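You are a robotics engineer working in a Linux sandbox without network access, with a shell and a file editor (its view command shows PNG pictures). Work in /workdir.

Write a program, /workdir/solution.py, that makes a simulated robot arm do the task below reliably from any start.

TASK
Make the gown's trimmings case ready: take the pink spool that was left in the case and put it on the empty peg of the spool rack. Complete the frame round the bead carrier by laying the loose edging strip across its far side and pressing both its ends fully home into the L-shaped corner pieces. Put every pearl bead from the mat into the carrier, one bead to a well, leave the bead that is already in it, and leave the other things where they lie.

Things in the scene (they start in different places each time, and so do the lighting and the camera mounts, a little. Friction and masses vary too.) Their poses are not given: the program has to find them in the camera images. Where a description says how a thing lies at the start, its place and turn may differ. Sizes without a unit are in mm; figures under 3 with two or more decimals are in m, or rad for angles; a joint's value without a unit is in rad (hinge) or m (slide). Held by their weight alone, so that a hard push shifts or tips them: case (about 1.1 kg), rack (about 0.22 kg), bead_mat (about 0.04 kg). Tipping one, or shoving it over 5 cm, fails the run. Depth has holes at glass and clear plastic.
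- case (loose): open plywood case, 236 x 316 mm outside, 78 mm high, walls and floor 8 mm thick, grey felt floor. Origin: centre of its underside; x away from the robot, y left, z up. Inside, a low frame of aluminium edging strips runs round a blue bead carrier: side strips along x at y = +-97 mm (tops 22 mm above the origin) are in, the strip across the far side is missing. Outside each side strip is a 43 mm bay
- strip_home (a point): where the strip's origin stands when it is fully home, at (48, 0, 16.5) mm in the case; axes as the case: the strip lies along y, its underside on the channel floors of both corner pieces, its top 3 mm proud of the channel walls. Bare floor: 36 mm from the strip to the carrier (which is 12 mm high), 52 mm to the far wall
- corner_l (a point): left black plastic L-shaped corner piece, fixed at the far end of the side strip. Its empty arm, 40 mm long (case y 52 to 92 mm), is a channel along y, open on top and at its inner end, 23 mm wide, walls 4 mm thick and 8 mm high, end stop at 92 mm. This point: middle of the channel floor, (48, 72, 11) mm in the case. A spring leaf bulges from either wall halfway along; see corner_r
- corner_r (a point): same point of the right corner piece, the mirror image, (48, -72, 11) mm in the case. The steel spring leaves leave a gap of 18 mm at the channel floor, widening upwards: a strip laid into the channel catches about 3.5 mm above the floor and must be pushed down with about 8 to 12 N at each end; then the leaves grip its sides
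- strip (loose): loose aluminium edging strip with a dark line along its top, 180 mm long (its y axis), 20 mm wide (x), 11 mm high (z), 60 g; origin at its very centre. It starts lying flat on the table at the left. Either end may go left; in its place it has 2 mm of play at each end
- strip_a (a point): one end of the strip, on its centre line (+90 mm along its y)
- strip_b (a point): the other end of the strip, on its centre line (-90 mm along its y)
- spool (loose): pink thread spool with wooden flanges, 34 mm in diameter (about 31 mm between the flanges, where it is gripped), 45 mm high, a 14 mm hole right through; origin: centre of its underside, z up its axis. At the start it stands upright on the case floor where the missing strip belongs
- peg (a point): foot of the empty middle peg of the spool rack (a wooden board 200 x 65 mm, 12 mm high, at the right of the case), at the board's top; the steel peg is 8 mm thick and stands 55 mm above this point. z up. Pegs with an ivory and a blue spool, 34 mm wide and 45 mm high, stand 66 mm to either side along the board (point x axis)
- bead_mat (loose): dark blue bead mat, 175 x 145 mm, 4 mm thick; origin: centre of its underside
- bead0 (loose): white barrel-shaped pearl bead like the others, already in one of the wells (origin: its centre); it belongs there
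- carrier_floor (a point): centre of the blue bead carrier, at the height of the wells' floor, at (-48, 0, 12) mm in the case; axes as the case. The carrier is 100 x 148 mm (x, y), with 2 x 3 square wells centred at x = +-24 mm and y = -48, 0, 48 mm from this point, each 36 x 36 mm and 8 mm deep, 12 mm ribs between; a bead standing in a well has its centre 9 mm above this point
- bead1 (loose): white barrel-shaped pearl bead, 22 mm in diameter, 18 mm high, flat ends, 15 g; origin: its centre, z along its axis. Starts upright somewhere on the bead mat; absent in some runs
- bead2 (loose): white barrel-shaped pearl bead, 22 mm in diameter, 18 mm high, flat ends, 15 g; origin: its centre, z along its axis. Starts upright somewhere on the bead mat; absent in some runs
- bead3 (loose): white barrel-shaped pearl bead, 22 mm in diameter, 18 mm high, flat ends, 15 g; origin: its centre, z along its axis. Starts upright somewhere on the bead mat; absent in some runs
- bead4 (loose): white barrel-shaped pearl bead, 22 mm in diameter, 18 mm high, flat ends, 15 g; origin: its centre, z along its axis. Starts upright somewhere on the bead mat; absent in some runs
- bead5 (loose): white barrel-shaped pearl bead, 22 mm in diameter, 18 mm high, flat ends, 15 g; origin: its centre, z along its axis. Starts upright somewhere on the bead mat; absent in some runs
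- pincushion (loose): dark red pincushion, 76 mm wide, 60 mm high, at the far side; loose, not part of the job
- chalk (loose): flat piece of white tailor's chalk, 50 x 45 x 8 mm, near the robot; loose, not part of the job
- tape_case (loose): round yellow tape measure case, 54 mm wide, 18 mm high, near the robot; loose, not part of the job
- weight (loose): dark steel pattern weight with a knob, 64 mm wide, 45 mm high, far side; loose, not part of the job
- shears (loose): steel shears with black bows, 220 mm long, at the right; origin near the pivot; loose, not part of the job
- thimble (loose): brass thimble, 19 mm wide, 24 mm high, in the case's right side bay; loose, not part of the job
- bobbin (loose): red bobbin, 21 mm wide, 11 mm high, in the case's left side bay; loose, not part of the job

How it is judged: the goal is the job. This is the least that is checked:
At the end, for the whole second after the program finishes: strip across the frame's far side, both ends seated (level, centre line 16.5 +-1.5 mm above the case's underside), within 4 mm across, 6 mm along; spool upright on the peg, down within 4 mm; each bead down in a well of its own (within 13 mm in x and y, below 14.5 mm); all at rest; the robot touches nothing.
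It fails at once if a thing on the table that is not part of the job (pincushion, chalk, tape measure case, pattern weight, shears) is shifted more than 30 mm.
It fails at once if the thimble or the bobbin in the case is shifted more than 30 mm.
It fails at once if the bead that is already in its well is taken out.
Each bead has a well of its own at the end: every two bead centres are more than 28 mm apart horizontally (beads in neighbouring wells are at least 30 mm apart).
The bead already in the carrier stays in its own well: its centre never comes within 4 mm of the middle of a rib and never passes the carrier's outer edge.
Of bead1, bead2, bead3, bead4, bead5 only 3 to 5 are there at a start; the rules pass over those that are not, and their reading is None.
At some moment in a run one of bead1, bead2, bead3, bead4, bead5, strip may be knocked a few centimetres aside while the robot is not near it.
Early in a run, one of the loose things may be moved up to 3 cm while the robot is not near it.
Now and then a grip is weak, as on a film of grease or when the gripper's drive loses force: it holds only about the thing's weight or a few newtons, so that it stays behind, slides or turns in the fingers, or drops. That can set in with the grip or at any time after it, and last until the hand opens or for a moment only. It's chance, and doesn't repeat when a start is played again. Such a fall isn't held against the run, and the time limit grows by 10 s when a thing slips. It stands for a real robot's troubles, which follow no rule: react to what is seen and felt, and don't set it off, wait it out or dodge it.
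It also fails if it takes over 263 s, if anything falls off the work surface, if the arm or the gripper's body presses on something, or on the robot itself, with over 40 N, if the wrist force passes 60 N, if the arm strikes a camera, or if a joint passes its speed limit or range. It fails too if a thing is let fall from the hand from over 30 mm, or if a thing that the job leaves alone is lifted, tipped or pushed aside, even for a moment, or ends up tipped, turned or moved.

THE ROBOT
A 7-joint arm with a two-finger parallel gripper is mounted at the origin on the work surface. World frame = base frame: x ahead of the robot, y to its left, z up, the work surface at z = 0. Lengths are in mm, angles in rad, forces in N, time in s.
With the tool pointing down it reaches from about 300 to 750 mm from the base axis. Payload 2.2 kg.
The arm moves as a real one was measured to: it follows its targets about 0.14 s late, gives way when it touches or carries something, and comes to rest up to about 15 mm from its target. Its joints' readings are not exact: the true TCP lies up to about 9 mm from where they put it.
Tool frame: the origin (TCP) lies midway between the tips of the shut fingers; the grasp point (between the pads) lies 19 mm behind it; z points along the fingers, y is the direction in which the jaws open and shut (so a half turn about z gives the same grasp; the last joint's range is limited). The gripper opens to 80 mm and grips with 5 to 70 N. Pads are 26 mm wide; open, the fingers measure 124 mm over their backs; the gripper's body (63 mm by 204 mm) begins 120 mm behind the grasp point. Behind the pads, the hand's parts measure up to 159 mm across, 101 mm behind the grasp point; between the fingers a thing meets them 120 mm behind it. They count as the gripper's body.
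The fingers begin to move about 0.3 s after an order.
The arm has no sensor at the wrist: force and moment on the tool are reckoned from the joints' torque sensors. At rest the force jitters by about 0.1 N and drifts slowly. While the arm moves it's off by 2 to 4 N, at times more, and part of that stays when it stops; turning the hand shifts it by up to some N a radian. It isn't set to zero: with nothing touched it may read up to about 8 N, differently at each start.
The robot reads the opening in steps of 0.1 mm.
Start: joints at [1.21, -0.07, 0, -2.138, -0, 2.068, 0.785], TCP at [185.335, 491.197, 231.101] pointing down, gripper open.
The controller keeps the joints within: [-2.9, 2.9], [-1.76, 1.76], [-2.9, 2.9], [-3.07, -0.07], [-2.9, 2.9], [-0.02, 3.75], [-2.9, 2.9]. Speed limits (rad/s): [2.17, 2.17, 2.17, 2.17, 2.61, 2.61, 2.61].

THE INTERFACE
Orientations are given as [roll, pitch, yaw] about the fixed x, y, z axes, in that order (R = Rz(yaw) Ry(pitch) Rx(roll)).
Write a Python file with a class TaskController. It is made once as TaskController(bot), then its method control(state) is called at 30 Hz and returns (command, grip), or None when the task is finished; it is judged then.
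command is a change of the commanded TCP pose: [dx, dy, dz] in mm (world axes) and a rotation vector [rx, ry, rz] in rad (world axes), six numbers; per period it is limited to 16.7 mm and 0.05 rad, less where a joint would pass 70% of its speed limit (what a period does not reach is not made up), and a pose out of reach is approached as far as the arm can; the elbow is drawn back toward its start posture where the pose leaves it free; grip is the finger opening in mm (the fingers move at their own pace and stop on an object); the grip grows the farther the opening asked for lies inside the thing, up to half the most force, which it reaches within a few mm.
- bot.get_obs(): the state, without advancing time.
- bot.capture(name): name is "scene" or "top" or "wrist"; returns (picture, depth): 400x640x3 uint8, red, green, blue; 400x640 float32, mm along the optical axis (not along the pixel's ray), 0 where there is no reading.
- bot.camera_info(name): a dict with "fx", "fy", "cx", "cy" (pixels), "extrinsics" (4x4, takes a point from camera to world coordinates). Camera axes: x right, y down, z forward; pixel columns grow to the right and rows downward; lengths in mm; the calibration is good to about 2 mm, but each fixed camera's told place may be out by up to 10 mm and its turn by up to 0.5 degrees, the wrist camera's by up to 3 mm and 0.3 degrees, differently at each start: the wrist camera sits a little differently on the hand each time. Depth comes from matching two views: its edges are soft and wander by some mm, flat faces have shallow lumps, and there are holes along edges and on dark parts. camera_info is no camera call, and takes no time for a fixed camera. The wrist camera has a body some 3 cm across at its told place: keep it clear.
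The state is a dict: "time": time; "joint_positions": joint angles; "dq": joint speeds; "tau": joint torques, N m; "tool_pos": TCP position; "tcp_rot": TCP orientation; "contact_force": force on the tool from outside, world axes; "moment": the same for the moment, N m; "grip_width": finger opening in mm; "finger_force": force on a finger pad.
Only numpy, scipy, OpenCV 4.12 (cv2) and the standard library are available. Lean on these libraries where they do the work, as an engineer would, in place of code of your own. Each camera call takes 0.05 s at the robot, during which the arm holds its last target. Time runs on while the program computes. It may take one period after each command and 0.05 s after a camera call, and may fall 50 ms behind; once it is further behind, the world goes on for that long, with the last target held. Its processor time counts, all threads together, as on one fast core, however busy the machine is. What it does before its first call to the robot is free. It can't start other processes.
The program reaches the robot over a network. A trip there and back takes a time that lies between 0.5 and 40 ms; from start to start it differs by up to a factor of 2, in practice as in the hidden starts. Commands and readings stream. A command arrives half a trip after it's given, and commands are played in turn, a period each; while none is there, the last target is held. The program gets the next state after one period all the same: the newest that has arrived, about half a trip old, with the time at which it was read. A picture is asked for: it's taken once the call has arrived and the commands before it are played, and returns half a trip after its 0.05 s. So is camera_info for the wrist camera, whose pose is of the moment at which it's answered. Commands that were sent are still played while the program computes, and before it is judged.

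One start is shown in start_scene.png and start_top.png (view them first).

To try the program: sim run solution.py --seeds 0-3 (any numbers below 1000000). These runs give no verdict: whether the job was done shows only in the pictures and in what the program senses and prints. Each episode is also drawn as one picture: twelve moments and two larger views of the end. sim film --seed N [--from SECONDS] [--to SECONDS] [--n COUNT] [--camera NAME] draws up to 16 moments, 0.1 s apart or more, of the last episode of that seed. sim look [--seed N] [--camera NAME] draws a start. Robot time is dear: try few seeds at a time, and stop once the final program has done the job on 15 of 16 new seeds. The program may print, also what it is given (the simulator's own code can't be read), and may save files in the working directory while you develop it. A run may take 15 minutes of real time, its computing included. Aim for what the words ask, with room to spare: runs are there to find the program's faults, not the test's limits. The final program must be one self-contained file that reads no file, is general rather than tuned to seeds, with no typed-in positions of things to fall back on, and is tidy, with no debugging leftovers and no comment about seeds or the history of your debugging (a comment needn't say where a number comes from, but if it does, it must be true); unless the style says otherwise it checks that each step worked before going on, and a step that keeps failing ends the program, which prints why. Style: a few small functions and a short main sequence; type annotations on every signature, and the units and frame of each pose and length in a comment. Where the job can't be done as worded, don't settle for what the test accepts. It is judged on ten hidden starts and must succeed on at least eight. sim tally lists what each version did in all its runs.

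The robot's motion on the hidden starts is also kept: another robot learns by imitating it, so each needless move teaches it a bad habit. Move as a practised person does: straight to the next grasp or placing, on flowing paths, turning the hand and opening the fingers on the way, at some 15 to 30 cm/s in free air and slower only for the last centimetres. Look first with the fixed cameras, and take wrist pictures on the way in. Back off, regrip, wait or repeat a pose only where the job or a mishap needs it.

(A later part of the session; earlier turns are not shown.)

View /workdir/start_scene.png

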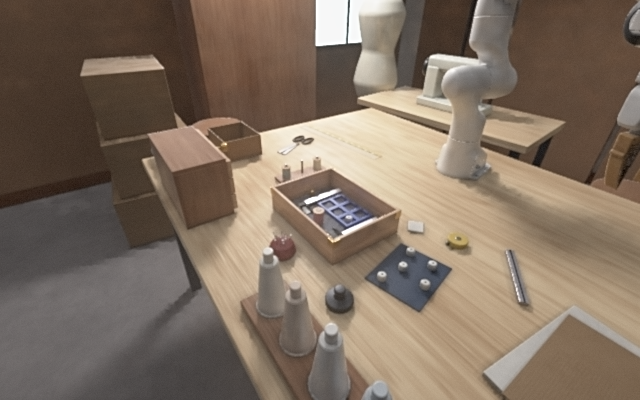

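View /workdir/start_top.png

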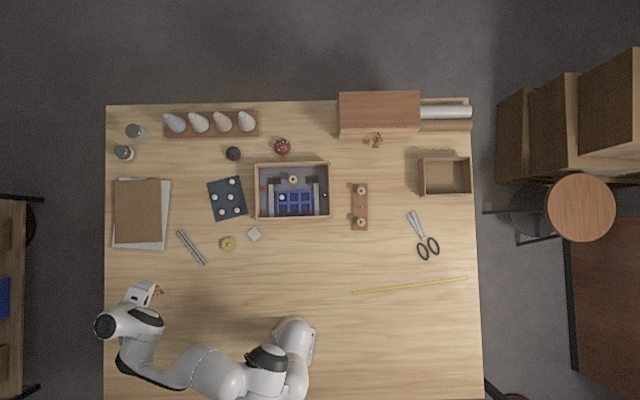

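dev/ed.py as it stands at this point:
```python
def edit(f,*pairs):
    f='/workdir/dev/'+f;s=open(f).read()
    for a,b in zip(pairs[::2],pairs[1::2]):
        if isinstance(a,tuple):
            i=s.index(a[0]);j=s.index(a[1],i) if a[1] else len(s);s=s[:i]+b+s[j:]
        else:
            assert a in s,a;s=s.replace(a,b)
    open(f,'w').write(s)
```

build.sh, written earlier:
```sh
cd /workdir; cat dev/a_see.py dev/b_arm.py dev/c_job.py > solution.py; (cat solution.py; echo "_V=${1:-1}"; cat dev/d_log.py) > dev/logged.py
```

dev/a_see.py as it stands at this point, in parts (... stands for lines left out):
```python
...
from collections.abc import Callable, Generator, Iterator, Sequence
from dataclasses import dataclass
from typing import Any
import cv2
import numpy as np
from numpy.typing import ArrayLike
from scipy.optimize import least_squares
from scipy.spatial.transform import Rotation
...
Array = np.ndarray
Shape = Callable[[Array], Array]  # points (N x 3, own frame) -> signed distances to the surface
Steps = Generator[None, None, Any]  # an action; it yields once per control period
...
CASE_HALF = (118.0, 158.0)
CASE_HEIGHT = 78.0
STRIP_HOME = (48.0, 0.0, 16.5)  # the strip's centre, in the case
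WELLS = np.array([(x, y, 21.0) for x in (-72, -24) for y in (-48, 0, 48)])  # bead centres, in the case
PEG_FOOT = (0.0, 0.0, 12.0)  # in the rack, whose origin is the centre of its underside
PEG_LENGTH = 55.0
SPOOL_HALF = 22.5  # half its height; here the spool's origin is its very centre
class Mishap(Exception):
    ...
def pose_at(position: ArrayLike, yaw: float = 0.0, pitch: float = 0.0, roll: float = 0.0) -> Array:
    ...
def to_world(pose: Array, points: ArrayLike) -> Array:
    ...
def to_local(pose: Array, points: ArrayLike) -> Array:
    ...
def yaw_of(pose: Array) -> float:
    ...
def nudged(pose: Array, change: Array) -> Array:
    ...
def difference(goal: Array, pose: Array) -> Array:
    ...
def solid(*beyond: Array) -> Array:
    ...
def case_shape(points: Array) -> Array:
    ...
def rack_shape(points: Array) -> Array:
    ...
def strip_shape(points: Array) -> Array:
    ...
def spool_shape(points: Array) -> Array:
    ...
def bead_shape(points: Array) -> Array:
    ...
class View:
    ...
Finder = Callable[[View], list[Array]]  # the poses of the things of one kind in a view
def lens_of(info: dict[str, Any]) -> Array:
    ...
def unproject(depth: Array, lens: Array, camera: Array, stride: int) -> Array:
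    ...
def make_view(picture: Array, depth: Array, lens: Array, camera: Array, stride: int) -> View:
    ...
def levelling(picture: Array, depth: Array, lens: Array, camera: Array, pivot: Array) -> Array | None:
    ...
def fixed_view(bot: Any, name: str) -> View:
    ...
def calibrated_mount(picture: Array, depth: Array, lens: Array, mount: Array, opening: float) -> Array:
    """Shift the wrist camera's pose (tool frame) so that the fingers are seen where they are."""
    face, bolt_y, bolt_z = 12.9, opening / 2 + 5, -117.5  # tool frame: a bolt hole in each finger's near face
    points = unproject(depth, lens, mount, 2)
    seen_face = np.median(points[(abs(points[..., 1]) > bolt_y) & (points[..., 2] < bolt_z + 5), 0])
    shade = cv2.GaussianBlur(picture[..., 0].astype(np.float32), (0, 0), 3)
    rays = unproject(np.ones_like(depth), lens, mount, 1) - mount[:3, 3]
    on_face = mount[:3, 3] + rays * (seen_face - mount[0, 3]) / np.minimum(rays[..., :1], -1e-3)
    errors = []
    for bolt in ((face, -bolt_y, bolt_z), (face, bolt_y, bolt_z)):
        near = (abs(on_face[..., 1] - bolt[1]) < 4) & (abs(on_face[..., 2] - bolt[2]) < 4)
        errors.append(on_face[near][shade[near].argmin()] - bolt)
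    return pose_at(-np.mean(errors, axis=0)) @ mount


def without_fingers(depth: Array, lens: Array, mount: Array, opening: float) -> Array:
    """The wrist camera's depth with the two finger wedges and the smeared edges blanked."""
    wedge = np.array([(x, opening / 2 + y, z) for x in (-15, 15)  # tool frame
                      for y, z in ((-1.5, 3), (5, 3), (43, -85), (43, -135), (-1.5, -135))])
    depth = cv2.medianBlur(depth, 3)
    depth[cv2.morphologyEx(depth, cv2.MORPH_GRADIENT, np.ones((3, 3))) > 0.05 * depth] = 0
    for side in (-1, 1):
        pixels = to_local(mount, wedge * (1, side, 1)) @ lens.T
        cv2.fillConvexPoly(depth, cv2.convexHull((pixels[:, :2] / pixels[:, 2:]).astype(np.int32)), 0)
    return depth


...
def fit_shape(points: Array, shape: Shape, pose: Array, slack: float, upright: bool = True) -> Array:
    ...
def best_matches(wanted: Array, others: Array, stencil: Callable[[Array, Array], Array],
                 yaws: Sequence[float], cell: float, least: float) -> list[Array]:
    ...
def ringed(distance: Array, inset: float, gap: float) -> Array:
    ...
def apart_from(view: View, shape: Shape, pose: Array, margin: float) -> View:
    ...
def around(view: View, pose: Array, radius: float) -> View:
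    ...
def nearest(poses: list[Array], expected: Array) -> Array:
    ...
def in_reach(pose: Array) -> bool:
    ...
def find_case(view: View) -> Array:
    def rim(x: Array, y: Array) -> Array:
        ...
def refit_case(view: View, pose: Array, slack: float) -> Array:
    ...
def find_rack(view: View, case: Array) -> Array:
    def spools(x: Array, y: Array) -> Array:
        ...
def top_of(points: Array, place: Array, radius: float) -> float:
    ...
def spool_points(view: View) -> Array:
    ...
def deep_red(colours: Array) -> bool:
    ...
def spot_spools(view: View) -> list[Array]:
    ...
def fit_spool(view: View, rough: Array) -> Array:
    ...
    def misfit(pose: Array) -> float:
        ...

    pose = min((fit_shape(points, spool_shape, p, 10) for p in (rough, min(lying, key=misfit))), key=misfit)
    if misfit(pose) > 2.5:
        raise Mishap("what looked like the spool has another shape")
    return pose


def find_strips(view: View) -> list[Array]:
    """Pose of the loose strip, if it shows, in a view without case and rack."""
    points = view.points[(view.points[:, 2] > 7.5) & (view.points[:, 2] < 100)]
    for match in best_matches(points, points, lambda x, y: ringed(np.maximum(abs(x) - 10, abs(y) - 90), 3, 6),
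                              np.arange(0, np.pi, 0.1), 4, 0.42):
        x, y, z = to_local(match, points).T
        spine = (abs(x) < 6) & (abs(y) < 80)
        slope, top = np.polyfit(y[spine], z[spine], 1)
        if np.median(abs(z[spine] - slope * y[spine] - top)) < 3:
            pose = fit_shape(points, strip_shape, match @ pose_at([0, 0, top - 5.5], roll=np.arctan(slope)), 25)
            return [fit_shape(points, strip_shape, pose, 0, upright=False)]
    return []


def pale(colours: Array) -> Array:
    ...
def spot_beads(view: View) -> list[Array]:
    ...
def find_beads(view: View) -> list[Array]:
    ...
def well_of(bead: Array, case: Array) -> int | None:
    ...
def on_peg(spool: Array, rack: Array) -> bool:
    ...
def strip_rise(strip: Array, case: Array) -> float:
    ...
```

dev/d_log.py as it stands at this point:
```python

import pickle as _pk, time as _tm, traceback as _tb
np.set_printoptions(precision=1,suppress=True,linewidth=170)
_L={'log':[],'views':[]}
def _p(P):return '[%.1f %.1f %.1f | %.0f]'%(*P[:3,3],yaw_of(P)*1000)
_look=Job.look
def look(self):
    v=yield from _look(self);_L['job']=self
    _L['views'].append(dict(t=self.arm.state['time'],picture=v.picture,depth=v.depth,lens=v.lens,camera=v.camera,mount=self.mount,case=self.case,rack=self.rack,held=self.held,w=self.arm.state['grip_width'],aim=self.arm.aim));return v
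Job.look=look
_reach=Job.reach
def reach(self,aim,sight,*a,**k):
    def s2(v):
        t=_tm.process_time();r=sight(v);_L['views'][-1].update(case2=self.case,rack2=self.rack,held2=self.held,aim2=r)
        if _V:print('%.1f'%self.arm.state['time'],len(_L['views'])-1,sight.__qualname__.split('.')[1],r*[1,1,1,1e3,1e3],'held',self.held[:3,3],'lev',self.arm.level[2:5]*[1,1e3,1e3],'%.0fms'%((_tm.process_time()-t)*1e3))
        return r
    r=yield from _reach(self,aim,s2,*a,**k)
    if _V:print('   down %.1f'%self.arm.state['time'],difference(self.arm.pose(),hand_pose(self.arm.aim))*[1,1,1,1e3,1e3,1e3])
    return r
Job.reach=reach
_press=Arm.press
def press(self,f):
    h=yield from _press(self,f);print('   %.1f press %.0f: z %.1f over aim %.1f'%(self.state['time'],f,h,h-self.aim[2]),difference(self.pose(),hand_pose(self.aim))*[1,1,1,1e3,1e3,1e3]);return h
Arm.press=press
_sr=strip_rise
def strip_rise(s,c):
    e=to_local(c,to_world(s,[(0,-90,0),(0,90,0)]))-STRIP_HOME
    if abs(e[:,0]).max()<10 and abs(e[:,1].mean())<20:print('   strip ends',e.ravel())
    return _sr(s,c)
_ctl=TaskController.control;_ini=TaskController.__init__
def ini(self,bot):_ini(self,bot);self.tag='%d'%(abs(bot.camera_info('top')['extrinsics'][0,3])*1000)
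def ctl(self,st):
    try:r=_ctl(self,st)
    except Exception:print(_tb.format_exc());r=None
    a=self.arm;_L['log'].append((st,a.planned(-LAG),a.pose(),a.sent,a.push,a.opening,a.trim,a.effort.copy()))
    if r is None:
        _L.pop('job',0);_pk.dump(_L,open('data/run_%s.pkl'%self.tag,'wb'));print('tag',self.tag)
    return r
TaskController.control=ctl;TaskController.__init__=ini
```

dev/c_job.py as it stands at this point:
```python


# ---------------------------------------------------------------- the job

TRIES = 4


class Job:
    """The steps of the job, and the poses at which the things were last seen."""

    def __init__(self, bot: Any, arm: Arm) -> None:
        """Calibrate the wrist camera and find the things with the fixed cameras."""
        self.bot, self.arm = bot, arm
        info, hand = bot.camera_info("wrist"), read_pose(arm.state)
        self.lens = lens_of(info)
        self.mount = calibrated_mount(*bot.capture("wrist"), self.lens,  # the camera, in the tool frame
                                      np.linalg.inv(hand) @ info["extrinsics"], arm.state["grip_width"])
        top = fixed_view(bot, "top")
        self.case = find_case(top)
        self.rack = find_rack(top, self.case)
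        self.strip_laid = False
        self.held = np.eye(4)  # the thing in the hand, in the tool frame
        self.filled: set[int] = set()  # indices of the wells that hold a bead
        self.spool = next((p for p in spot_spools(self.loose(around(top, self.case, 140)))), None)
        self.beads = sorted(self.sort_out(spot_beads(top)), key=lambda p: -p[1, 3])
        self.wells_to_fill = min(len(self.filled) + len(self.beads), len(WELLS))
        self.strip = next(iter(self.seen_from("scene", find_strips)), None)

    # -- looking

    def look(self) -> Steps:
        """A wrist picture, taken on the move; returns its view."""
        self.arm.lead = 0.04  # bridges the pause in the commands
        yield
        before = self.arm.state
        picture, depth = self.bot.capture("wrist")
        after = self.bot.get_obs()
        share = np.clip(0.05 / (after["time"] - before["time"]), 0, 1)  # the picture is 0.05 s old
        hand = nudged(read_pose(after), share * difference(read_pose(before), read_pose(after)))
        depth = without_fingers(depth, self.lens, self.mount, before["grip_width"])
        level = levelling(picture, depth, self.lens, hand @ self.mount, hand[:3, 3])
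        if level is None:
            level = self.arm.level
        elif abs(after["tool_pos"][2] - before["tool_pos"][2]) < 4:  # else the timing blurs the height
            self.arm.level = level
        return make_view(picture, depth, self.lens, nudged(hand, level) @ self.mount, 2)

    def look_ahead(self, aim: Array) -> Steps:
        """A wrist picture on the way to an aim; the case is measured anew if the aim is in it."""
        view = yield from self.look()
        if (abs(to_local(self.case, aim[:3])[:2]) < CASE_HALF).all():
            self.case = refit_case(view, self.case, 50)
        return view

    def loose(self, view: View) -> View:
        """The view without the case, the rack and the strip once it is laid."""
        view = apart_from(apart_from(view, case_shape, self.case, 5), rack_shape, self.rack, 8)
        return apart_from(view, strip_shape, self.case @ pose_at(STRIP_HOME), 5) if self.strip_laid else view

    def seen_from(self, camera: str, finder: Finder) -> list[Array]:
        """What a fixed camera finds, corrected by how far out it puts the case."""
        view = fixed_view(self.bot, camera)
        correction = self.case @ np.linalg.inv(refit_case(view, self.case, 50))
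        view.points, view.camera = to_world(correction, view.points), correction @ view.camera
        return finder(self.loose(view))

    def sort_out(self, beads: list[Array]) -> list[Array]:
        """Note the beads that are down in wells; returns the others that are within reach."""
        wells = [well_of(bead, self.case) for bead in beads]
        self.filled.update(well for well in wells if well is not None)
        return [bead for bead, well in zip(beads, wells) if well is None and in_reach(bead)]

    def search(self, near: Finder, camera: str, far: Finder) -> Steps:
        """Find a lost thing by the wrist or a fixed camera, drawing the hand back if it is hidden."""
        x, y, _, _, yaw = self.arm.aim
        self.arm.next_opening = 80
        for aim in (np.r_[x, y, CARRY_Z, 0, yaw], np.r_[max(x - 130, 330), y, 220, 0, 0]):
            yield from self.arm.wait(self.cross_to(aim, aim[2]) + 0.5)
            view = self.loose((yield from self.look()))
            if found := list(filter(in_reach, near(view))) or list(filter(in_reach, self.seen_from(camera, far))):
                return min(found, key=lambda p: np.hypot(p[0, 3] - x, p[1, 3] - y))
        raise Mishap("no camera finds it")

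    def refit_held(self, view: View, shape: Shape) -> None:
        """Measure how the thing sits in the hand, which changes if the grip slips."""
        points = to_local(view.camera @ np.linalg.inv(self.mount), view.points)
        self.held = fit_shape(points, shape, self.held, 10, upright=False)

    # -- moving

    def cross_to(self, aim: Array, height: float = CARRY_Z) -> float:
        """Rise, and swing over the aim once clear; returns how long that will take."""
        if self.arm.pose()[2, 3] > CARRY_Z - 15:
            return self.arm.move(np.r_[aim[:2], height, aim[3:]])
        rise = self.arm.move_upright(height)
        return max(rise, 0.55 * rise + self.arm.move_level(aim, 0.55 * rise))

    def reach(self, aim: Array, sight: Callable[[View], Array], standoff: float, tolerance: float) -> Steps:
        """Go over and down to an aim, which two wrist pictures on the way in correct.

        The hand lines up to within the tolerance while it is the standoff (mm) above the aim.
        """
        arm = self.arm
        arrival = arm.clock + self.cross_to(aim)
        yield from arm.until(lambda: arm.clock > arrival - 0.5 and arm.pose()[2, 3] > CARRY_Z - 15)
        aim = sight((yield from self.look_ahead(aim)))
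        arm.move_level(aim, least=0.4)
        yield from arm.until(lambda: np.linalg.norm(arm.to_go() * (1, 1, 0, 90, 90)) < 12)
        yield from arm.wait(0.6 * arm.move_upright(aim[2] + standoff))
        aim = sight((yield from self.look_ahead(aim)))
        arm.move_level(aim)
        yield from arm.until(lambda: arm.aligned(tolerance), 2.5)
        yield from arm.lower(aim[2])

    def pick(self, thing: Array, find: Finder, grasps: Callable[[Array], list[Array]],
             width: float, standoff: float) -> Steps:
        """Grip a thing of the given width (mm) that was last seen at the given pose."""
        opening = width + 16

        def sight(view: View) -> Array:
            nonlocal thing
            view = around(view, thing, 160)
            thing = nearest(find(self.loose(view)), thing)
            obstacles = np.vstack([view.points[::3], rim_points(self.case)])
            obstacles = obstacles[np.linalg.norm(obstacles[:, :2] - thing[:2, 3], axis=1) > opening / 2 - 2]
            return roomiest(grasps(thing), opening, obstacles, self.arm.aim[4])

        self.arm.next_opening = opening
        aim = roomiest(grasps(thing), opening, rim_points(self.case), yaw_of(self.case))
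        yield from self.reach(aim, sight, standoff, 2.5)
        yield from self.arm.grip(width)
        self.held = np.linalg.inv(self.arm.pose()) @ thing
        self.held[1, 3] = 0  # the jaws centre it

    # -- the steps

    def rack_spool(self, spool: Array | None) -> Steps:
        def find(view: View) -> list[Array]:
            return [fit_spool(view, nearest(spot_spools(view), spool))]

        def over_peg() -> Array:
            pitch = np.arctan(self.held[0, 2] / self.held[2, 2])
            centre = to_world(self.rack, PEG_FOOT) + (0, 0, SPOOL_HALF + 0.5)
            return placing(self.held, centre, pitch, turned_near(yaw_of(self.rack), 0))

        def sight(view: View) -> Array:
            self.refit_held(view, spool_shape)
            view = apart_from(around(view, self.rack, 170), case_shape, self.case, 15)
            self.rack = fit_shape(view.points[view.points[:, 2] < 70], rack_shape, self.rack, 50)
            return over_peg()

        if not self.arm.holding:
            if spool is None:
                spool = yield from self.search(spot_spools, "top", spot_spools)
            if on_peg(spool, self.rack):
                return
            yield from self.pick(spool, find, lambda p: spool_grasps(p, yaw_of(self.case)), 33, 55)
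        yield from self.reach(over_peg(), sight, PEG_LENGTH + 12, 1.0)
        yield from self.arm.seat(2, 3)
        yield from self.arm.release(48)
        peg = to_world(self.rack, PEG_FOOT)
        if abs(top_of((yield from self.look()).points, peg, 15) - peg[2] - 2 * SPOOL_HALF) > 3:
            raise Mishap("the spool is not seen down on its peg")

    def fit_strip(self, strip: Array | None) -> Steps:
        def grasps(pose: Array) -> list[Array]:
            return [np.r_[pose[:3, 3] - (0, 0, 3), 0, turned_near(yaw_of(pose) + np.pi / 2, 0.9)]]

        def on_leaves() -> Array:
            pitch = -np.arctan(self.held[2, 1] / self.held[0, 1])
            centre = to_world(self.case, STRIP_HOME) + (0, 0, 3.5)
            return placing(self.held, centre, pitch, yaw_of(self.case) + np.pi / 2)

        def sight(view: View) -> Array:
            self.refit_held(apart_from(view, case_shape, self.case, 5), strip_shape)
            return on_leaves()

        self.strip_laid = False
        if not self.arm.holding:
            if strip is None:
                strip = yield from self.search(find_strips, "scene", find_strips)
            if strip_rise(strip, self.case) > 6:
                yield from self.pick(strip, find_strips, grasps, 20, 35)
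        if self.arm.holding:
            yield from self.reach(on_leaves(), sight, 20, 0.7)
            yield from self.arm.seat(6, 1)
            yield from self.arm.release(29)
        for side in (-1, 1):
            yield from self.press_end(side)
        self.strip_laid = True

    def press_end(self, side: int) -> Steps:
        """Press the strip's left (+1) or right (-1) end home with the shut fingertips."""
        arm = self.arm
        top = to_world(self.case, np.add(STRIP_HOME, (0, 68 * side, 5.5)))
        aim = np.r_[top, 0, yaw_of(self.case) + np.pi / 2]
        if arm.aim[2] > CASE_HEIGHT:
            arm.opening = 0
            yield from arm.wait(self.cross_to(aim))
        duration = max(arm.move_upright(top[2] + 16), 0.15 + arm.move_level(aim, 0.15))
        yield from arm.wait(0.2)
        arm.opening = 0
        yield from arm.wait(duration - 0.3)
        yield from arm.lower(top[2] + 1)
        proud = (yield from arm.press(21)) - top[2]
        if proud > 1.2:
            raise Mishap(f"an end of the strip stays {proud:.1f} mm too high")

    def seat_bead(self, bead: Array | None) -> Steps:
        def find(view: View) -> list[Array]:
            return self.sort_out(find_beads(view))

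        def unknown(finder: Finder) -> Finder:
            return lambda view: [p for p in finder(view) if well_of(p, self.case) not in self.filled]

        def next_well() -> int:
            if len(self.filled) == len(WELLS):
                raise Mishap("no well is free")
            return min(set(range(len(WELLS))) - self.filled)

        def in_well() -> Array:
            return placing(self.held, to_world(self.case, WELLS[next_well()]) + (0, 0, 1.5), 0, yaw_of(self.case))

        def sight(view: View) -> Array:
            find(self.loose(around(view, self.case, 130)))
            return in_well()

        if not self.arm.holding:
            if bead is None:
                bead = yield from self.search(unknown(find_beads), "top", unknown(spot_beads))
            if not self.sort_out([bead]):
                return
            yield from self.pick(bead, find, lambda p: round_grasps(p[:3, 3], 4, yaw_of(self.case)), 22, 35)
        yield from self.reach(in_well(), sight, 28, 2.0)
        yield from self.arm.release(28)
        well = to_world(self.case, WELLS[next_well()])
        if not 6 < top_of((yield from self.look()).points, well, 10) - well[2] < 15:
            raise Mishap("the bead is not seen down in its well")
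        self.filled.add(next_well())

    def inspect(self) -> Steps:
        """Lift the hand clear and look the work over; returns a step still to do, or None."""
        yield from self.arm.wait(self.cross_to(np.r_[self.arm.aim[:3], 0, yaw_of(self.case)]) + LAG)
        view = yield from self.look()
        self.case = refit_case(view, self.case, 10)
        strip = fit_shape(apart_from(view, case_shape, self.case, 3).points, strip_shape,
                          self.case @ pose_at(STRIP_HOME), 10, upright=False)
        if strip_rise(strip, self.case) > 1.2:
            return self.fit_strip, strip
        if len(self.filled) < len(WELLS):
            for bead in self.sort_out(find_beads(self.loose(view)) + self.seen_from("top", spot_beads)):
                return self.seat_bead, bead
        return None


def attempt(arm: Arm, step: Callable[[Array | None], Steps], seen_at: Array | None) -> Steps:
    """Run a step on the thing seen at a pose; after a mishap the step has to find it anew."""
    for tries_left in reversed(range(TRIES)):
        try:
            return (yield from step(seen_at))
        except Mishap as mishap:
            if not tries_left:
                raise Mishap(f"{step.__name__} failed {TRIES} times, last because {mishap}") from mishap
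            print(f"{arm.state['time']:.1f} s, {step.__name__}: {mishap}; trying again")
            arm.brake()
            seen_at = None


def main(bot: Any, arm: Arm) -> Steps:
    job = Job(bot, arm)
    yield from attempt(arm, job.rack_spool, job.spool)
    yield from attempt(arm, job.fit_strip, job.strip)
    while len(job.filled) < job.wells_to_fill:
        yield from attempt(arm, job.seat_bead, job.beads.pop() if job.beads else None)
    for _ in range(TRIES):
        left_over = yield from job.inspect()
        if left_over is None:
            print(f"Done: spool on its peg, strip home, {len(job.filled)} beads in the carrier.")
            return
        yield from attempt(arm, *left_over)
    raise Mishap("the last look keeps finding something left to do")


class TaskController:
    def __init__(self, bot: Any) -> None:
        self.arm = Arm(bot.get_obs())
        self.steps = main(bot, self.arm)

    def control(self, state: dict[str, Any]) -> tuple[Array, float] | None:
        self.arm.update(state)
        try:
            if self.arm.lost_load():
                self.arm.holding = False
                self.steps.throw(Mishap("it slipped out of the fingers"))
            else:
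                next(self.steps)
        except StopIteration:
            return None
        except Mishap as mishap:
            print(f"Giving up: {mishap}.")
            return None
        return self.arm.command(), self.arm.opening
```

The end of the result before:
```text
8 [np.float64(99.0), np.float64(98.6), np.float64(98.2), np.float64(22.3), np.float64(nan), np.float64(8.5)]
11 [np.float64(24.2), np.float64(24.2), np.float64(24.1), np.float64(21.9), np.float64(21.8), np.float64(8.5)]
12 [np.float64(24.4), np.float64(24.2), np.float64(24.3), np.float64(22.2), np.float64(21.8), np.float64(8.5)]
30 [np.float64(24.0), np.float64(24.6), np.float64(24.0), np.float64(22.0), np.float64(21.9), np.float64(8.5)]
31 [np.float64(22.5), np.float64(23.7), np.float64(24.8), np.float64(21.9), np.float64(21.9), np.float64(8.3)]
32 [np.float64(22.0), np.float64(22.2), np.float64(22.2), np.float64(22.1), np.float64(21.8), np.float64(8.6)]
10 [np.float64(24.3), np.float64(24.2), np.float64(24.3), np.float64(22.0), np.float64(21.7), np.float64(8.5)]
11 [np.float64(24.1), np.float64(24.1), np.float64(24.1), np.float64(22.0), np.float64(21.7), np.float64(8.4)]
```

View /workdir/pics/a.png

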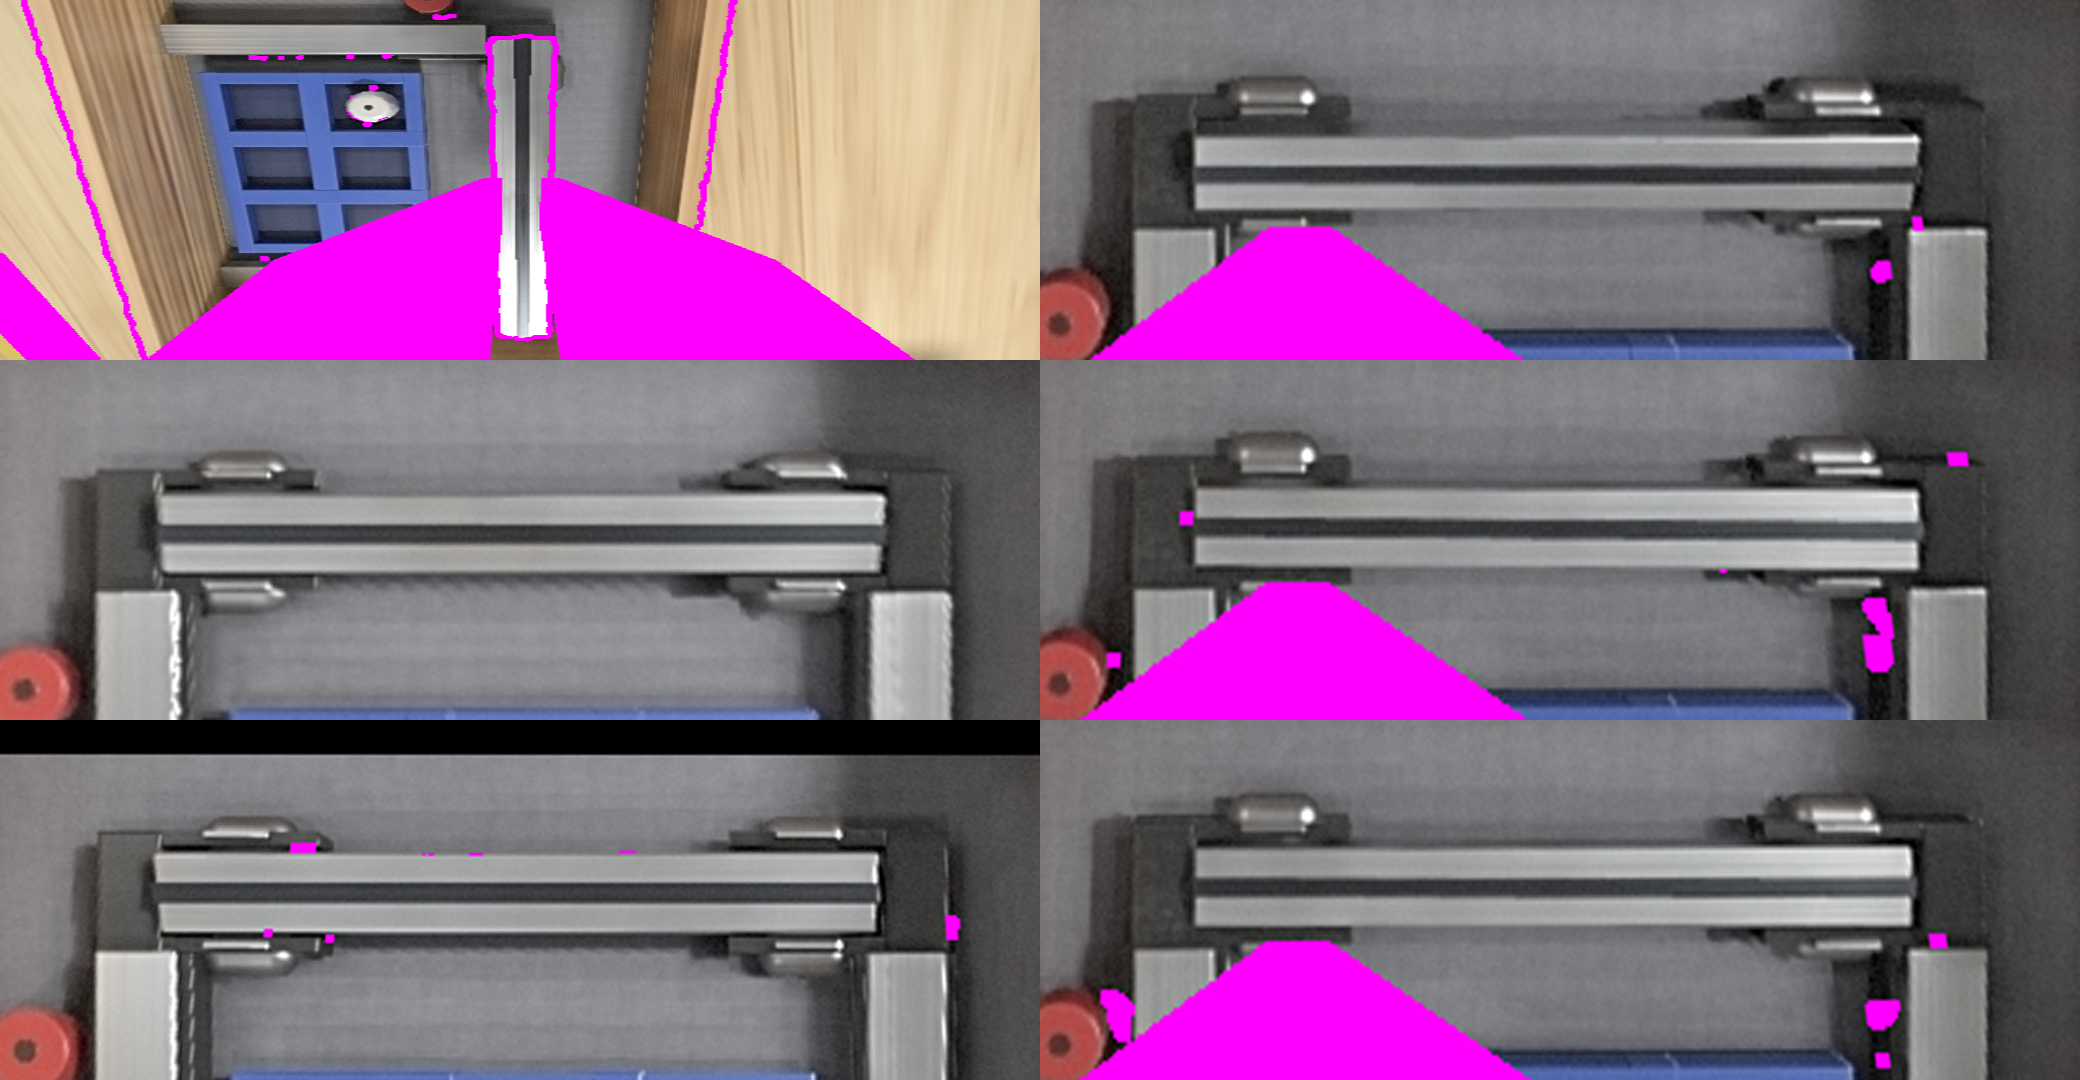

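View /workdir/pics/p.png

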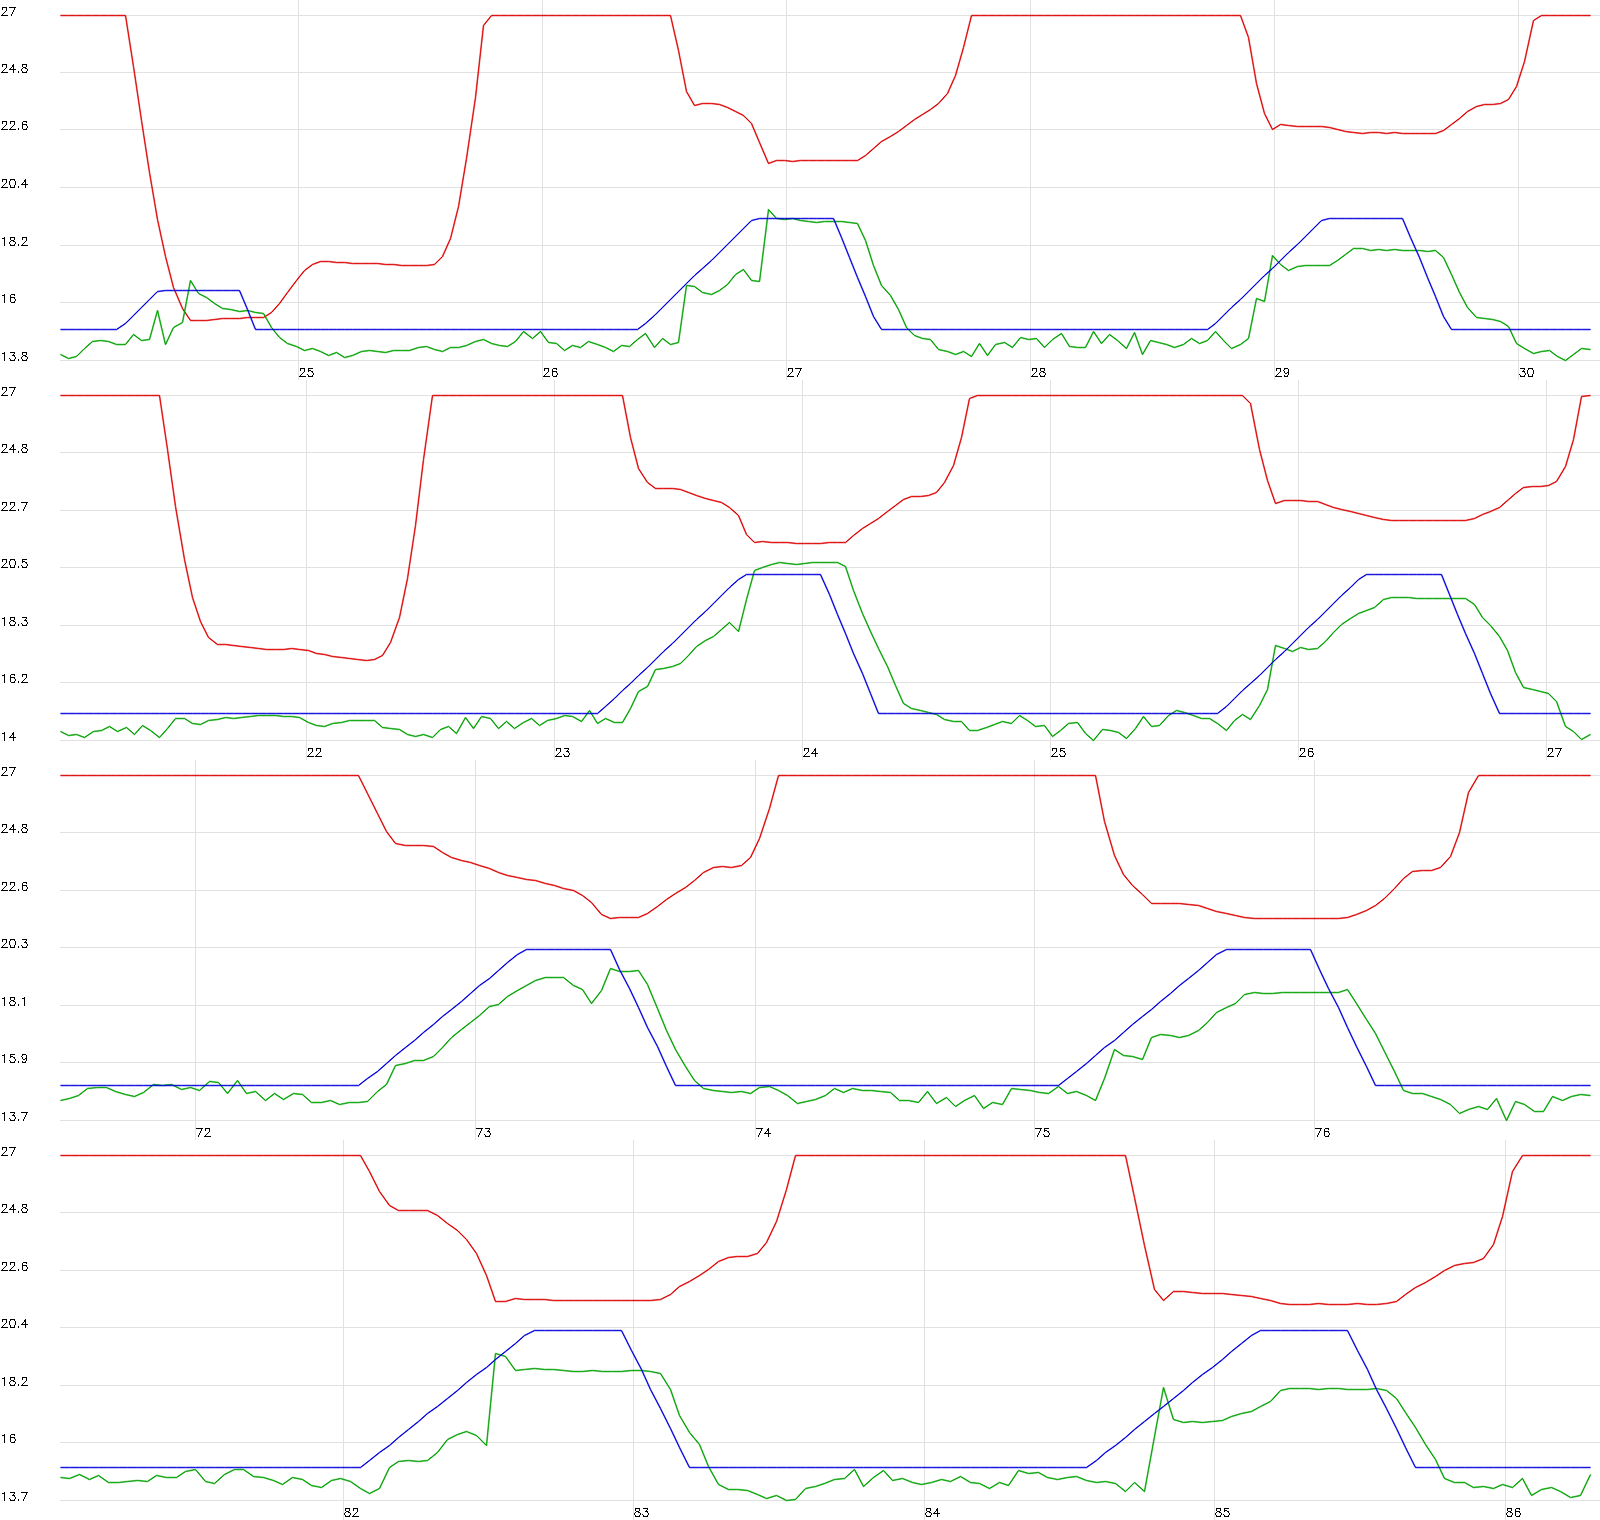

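```bash
cd /workdir/dev; python3 - <<'E'
from ed import edit
edit('a_see.py',
'''    depth[cv2.morphologyEx(depth, cv2.MORPH_GRADIENT, np.ones((3, 3))) > 0.05 * depth] = 0
''','''    front, back = cv2.erode(np.where(depth > 0, depth, 1e4), None), cv2.dilate(depth, None)
    depth[np.minimum(depth - front, back - depth) > 0.02 * depth] = 0
''',
'''    return pose_at(-np.mean(errors, axis=0)) @ mount''','''    error = np.mean(errors, axis=0)
    pads = points[(abs(points[..., 0] - error[0]) < 7) & (abs(points[..., 2] + 30) < 20), 1]
    error[1] = (np.median(pads[pads < 0]) + np.median(pads[pads > 0])) / 2
    return pose_at(-error) @ mount''',
'''def find_strips(view: View) -> list[Array]:''','''def fit_strip(points: Array, pose: Array, slack: float) -> Array:
    """Exact pose of the strip; if an end is hidden, it is slid lengthwise as little as can be."""
    fitted = fit_shape(points, strip_shape, fit_shape(points, strip_shape, pose, slack), 10, upright=False)
    x, y, z = to_local(fitted, points).T
    along = y[(abs(x) < 5) & (abs(y) < 100) & (abs(z - 5.5) < 2.5)]
    if len(along) < 20:
        raise Mishap("the strip is not where it was expected")
    low, high = np.percentile(along, [0.2, 99.8])
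    if high - low > 172:
        return fitted @ pose_at([0, (low + high) / 2, 0])
    return fitted @ pose_at([0, np.clip(to_local(fitted, pose[:3, 3])[1], high - 90, low + 90), 0])


def find_strips(view: View, expected: Array | None = None) -> list[Array]:''',
('            pose = fit_shape(points, strip_shape, match','    return []'),'''            pose = match @ pose_at([0, 0, top - 5.5], roll=np.arctan(slope))
            slide = 0 if expected is None or np.ptp(y[spine]) > 150 else to_local(pose, expected[:3, 3])[1]
            return [fit_strip(points, pose @ pose_at([0, slide, 0]), 10)]
''',
('def strip_rise',None),'''def laid_strip(view: View, case: Array) -> Array:
    """Pose of the strip in the frame, measured against the case as the same picture shows it."""
    seen = fit_shape(view.points[::8], case_shape, case, 0, upright=False)
    home = seen @ pose_at(STRIP_HOME)
    points = apart_from(around(view, home, 100), case_shape, seen, 4).points
    return case @ np.linalg.inv(seen) @ fit_strip(points, home, 10)


def strip_rise(strip: Array, case: Array) -> float:
    """How far (mm) the strip's highest corner is above home; infinite if it is not in both channels."""
    ends = to_local(case, to_world(strip, [(0, -80, 0), (0, 80, 0)])) - STRIP_HOME
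    if abs(ends[:, 0]).max() > 3 or abs(ends[:, 1].mean()) > 4:
        return np.inf
    return ends[:, 2].max() + 10 * abs(strip[2, 0])
''')
edit('c_job.py',
('    def refit_held','    # -- moving'),'''    def refit_held(self, view: View, fit: Callable[[Array, Array], Array]) -> None:
        """Measure how the thing sits in the hand, which changes if the grip slips."""
        hand = view.camera @ np.linalg.inv(self.mount)
        self.held = fit(to_local(hand, self.loose(around(view, hand, 130)).points), self.held)
        self.held[1, 3] = 0  # the jaws centre it

''',
'self.refit_held(view, spool_shape)','self.refit_held(view, lambda points, pose: fit_shape(points, spool_shape, pose, 10, upright=False))',
'self.refit_held(apart_from(view, case_shape, self.case, 5), strip_shape)','self.refit_held(view, lambda points, pose: fit_strip(points, pose, 10))',
'self.pick(strip, find_strips,','self.pick(strip, lambda view: find_strips(view, strip),',
'''        self.strip_laid = True
''','''        if strip_rise(laid_strip((yield from self.look()), self.case), self.case) > STRIP_SEATED:
            raise Mishap("the strip is not seen fully home")
        self.strip_laid = True
''',
'TRIES = 4\n','TRIES = 4\nSTRIP_SEATED = 1.3  # most that a corner of the strip may seem to stand above home\n',
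'home with the shut fingertips."""','home; a fingertip near each edge keeps it flat."""',
'''        if arm.aim[2] > CASE_HEIGHT:
            arm.opening = 0
''','''        if arm.aim[2] > CASE_HEIGHT:
            arm.opening = spread
''','arm.opening = 0','arm.opening = spread',
'''        arm = self.arm
        top =''','''        arm, spread = self.arm, 11.0
        top =''',
'''        yield from arm.wait(duration - 0.3)
''','''        yield from arm.wait(duration - 0.3)
        yield from arm.until(lambda: arm.aligned(6) and arm.state["grip_width"] < spread + 12, 1)
''',
('        proud = (','\n    def seat_bead'),'''        yield from arm.press(21)
''',
('        strip = fit_shape(apart','            return self.fit_strip'),'''        strip = laid_strip(view, self.case)
        if strip_rise(strip, self.case) > STRIP_SEATED:
''',
'def fit_strip(self','def seat_strip(self','self.fit_strip','self.seat_strip','job.fit_strip','job.seat_strip')
edit('d_log.py',"picture=v.picture,depth=v.depth,","picture=v.picture,depth=(v.depth.clip(0,1300)*50).astype(np.uint16),","_L.pop('job',0);","_L.pop('job',0);_L['views']=_L['views'][:44];","e.ravel())","e.ravel(),'roll %.1f rise %.1f'%(10*s[2,0],_sr(s,c)))")
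E
cd ..; sh dev/build.sh; sim run dev/logged.py --seeds 1-3 | grep -v '  down\|seat_bead \['
```

```text
seed 1: ran (76.8 s, 1.2 s of it while the program computed)
  peaks (forces smoothed over 0.04 s; joint_speed as a share of its limit): {'wrist_N': 16.87, 'joint_speed': 0.48}
  printed:
    3.7 0 pick [535.3 -66.7  11.4   0.  174.4] held [0. 0. 0.] lev [-2.2  4.3  5.6] 19ms
    4.4 1 pick [533.4 -65.3  11.5   0.  180.5] held [0. 0. 0.] lev [-2.2  4.3  5.6] 21ms
    7.9 2 rack_spool [ 389.4 -380.4   15.5   -1.4  -30.2] held [  0.6   0.  -19.5] lev [-2.5  7.3  2.3] 24ms
    8.5 3 rack_spool [ 388.8 -380.6   15.5   -3.4   -1.1] held [  0.6   0.  -19.5] lev [-2.5  7.3  2.3] 20ms
    14.5 5 pick [ 381.9  288.5    2.4    0.  2397.5] held [  0.6   0.  -19.5] lev [-2.3  3.1  9.9] 89ms
    15.2 6 pick [ 398.2  273.9    2.5    0.  2397.4] held [  0.6   0.  -19.5] lev [-2.3  3.1  9.9] 63ms
    19.1 7 seat_strip [ 513.7  -56.4   16.9    2.5 1750.7] held [ 1.5  0.  -3.1] lev [-2.5  5.9  7.8] 15ms
    19.7 8 seat_strip [ 512.9  -56.4   16.9    2.8 1749.9] held [ 0.9  0.  -3.1] lev [-2.5  5.9  7.8] 21ms
       24.0 press 21: z 21.1 over aim -1.9 [-0.2  1.6 -0.9  1.6  1.2  3.3]
       26.7 press 21: z 20.8 over aim -2.2 [-0.8 -0.1 -1.4  1.   2.1 -2.8]
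       strip ends [ -0.9 -90.    2.8   3.8  89.9   0. ] roll 0.2 rise inf
    26.7 s, seat_strip: the strip is not seen fully home; trying again
       strip ends [  1.5 -91.5   3.2  -0.2  88.5   0.1] roll -0.1 rise 3.2
       31.1 press 21: z 20.7 over aim -2.3 [-0.8  0.6 -1.3  0.7  2.4 -0.1]
       33.7 press 21: z 20.6 over aim -2.4 [-1.1 -0.1 -1.6  1.1  3.  -2.6]
       strip ends [ -0.7 -90.    0.6   2.2  90.   -0. ] roll 0.4 rise 1.0
    35.8 12 pick [535.1 264.8   9.3   0.  179.1] held [ 0.9  0.  -3.1] lev [-2.8  2.7  8.2] 11ms
    36.4 13 pick [535.4 264.5   9.2   0.  179.1] held [ 0.9  0.  -3.1] lev [-2.8  2.7  8.2] 16ms
    44.0 17 pick [563.9 329.4   9.2   0.  179.1] held [ 0.3  0.  -4.7] lev [-3.1  2.1  8.7] 8ms
    44.7 18 pick [565.2 329.7   9.    0.  179.1] held [ 0.3  0.  -4.7] lev [-3.1  2.1  8.7] 15ms
    52.7 22 pick [603.5 383.3   9.    0.  178.4] held [ 0.1  0.  -4.7] lev [-3.4  2.   8.8] 12ms
    53.5 23 pick [603.8 382.    8.8   0.  178.4] held [ 0.1  0.  -4.7] lev [-3.4  2.   8.8] 16ms
    61.2 27 pick [595.  287.9   9.4   0.  178.1] held [-0.4  0.  -4.1] lev [-3.1  1.1  8.8] 8ms
    62.2 28 pick [595.8 287.4   9.2   0.  178.1] held [-0.4  0.  -4.1] lev [-3.1  1.1  8.8] 16ms
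    64.1 s, seat_bead: it slipped out of the fingers; trying again
    65.2 30 pick [595.9 286.4   9.2   0.  178.1] held [-0.5  0.  -4. ] lev [-3.4  2.   8.8] 12ms
    65.6 31 pick [595.6 286.3   9.3   0.  178.1] held [-0.5  0.  -4. ] lev [-3.4  2.   8.8] 12ms
    67.4 s, seat_bead: it slipped out of the fingers; trying again
    68.5 33 pick [596.8 285.7   9.1   0.  178.1] held [ 0.   0.  -4.5] lev [-3.4  1.9  8.8] 12ms
    68.9 34 pick [596.8 285.6   9.3   0.  178.1] held [ 0.   0.  -4.5] lev [-3.4  1.9  8.8] 12ms
       strip ends [  0.7 -89.9   0.4   0.6  90.1  -0.3] roll -0.1 rise 0.4
    Done: spool on its peg, strip home, 5 beads in the carrier.
    tag 440796
seed 2: ran (50.08 s, 1.26 s of it while the program computed)
  peaks (forces smoothed over 0.04 s; joint_speed as a share of its limit): {'wrist_N': 17.3, 'joint_speed': 0.25}
  printed:
    4.6 0 pick [ 505.2 -238.7   11.7    0.  -169.5] held [0. 0. 0.] lev [-1.8  9.5  4.6] 19ms
    5.2 1 pick [ 504.7 -238.    11.6    0.  -167.7] held [0. 0. 0.] lev [-1.8  9.5  4.6] 20ms
    8.3 2 rack_spool [ 408.4 -506.6   15.6   -6.1  -77.2] held [  0.8   0.  -19.4] lev [-2.4 12.1  1.5] 24ms
    8.9 3 rack_spool [ 409.  -502.6   15.6   -3.4  -77.7] held [  0.8   0.  -19.4] lev [-2.4 12.1  1.5] 20ms
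    15.1 5 pick [ 459.3  261.     2.5    0.  1805.3] held [  0.8   0.  -19.4] lev [-1.7  2.5 12.4] 81ms
    15.7 6 pick [ 458.9  260.5    2.5    0.  1788. ] held [  0.8   0.  -19.4] lev [-1.7  2.5 12.4] 58ms
    19.8 7 seat_strip [ 502.3 -246.7   16.7    5.7 1403.7] held [ 1.7  0.  -3.3] lev [-1.9  8.   8.1] 13ms
    20.5 8 seat_strip [ 501.9 -247.2   16.7    6.  1403. ] held [ 2.1  0.  -3.3] lev [-1.9  8.   8.1] 20ms
       24.9 press 21: z 21.8 over aim -1.2 [ 0.3  1.5 -0.3  1.7  0.5  2.6]
       27.6 press 21: z 21.4 over aim -1.6 [-0.7 -0.3 -0.8  0.6  1.1 -2.1]
       strip ends [  4.1 -90.    0.8   3.8  90.   -0.1] roll 0.0 rise inf
    27.6 s, seat_strip: the strip is not seen fully home; trying again
       strip ends [ -1.   89.9   0.    0.6 -90.1   1. ] roll -0.1 rise 1.0
       31.9 press 21: z 21.3 over aim -1.7 [-0.5  0.9 -0.8  1.1  2.2 -0.2]
       34.6 press 21: z 21.1 over aim -1.9 [-1.1 -0.2 -1.   1.2  2.  -2.4]
       strip ends [  3.3 -90.   -0.3   3.9  90.   -0.1] roll -0.0 rise inf
    34.6 s, seat_strip: the strip is not seen fully home; trying again
       strip ends [  2.8  89.5   0.   -1.2 -90.5   0.1] roll 0.0 rise 0.1
       38.9 press 21: z 21.3 over aim -1.7 [-0.6  0.8 -0.8  1.1  2.4  0.2]
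       41.6 press 21: z 21.1 over aim -1.9 [-0.8  0.  -1.   1.4  1.6 -3.3]
       strip ends [  1.3 -90.1  -0.2   5.7  89.9  -0. ] roll 0.1 rise inf
    41.6 s, seat_strip: the strip is not seen fully home; trying again
       strip ends [ -0.6  91.8  -0.    0.6 -88.2   0. ] roll -0.1 rise 0.1
       45.9 press 21: z 21.3 over aim -1.7 [-0.6  0.8 -0.9  1.2  2.2  0.3]
       48.5 press 21: z 21.1 over aim -1.9 [-0.8  0.  -1.1  1.4  1.6 -2.7]
       strip ends [  1.7 -90.1  -0.1   5.8  89.9   0.1] roll 0.1 rise inf
    Giving up: seat_strip failed 4 times, last because the strip is not seen fully home.
    tag 455731
seed 3: ran (50.43 s, 1.27 s of it while the program computed)
  peaks (forces smoothed over 0.04 s; joint_speed as a share of its limit): {'wrist_N': 17.78, 'joint_speed': 0.52}
  printed:
    4.5 0 pick [ 582.4 -164.3   11.9    0.   555.4] held [0. 0. 0.] lev [-1.3  4.9  4.1] 27ms
    5.5 1 pick [ 581.9 -164.5   11.8    0.   552.2] held [0. 0. 0.] lev [-1.3  4.9  4.1] 17ms
    8.8 2 rack_spool [ 446.4 -434.5   15.3   -4.5  -62.7] held [  0.3   0.  -19.7] lev [-1.6  7.5  1.2] 21ms
    9.3 3 rack_spool [ 446.4 -433.6   15.4   -3.2  -57.4] held [  0.3   0.  -19.6] lev [-1.6  7.5  1.2] 21ms
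    15.2 5 pick [523.1 305.8   2.7   0.  -73.5] held [  0.3   0.  -19.6] lev [-1.3  0.2  8.8] 65ms
    15.9 6 pick [521.6 307.5   2.7   0.  -72.8] held [  0.3   0.  -19.6] lev [-1.3  0.2  8.8] 64ms
    20.2 7 seat_strip [ 561.2 -160.5   16.1   -2.  1594.7] held [-0.2  0.  -3.9] lev [-1.2  7.4  4.2] 11ms
    20.8 8 seat_strip [ 561.4 -162.    16.1   -1.8 1600.5] held [-0.1  0.  -3.9] lev [-1.2  7.4  4.2] 14ms
       25.1 press 21: z 21.1 over aim -1.9 [ 0.   0.8 -0.3  1.   0.6  3.7]
       27.8 press 21: z 20.2 over aim -2.8 [-1.8 -0.4 -1.5  0.9  3.8 -1.3]
       strip ends [ -1.1 -90.    3.5   3.   90.    0.3] roll -0.4 rise 3.6
    27.8 s, seat_strip: the strip is not seen fully home; trying again
       strip ends [  1.2 -91.2   2.1   1.8  88.8   1.9] roll -2.0 rise 4.1
       32.1 press 21: z 20.3 over aim -2.7 [-2.6  0.5 -1.   1.7  7.3  0.5]
       34.8 press 21: z 19.3 over aim -3.7 [-2.4 -0.6 -2.2  1.4  5.5 -2. ]
       strip ends [  1.8 -90.    2.5   1.2  90.    1.1] roll -1.2 rise 3.7
    34.8 s, seat_strip: the strip is not seen fully home; trying again
       strip ends [  0.8 -91.3   2.2   2.2  88.7   1.9] roll -2.1 rise 4.2
       39.2 press 21: z 19.4 over aim -3.6 [-3.2  0.6 -1.9  2.5  8.9  0. ]
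       41.8 press 21: z 19.4 over aim -3.6 [-2.  -0.5 -2.   1.5  5.1 -2.1]
       strip ends [  0.3 -90.    3.2  -0.2  90.    0.7] roll -0.7 rise 3.8
    41.9 s, seat_strip: the strip is not seen fully home; trying again
       strip ends [  0.6 -91.2   2.2   1.3  88.8   2.1] roll -1.8 rise 3.9
       46.2 press 21: z 19.5 over aim -3.5 [-2.9  0.7 -1.8  2.5  8.6 -0. ]
       48.9 press 21: z 19.4 over aim -3.6 [-1.9 -0.6 -2.1  1.5  5.1 -2.3]
       strip ends [  0.3 -90.    3.1   0.3  90.    0.8] roll -0.8 rise 3.8
    Giving up: seat_strip failed 4 times, last because the strip is not seen fully home.
    tag 468296
seed 1 drawn, picture: /workdir/pics/film_33_1.png
seed 2 drawn, picture: /workdir/pics/film_33_2.png
seed 3 drawn, picture: /workdir/pics/film_33_3.png
3 run
```

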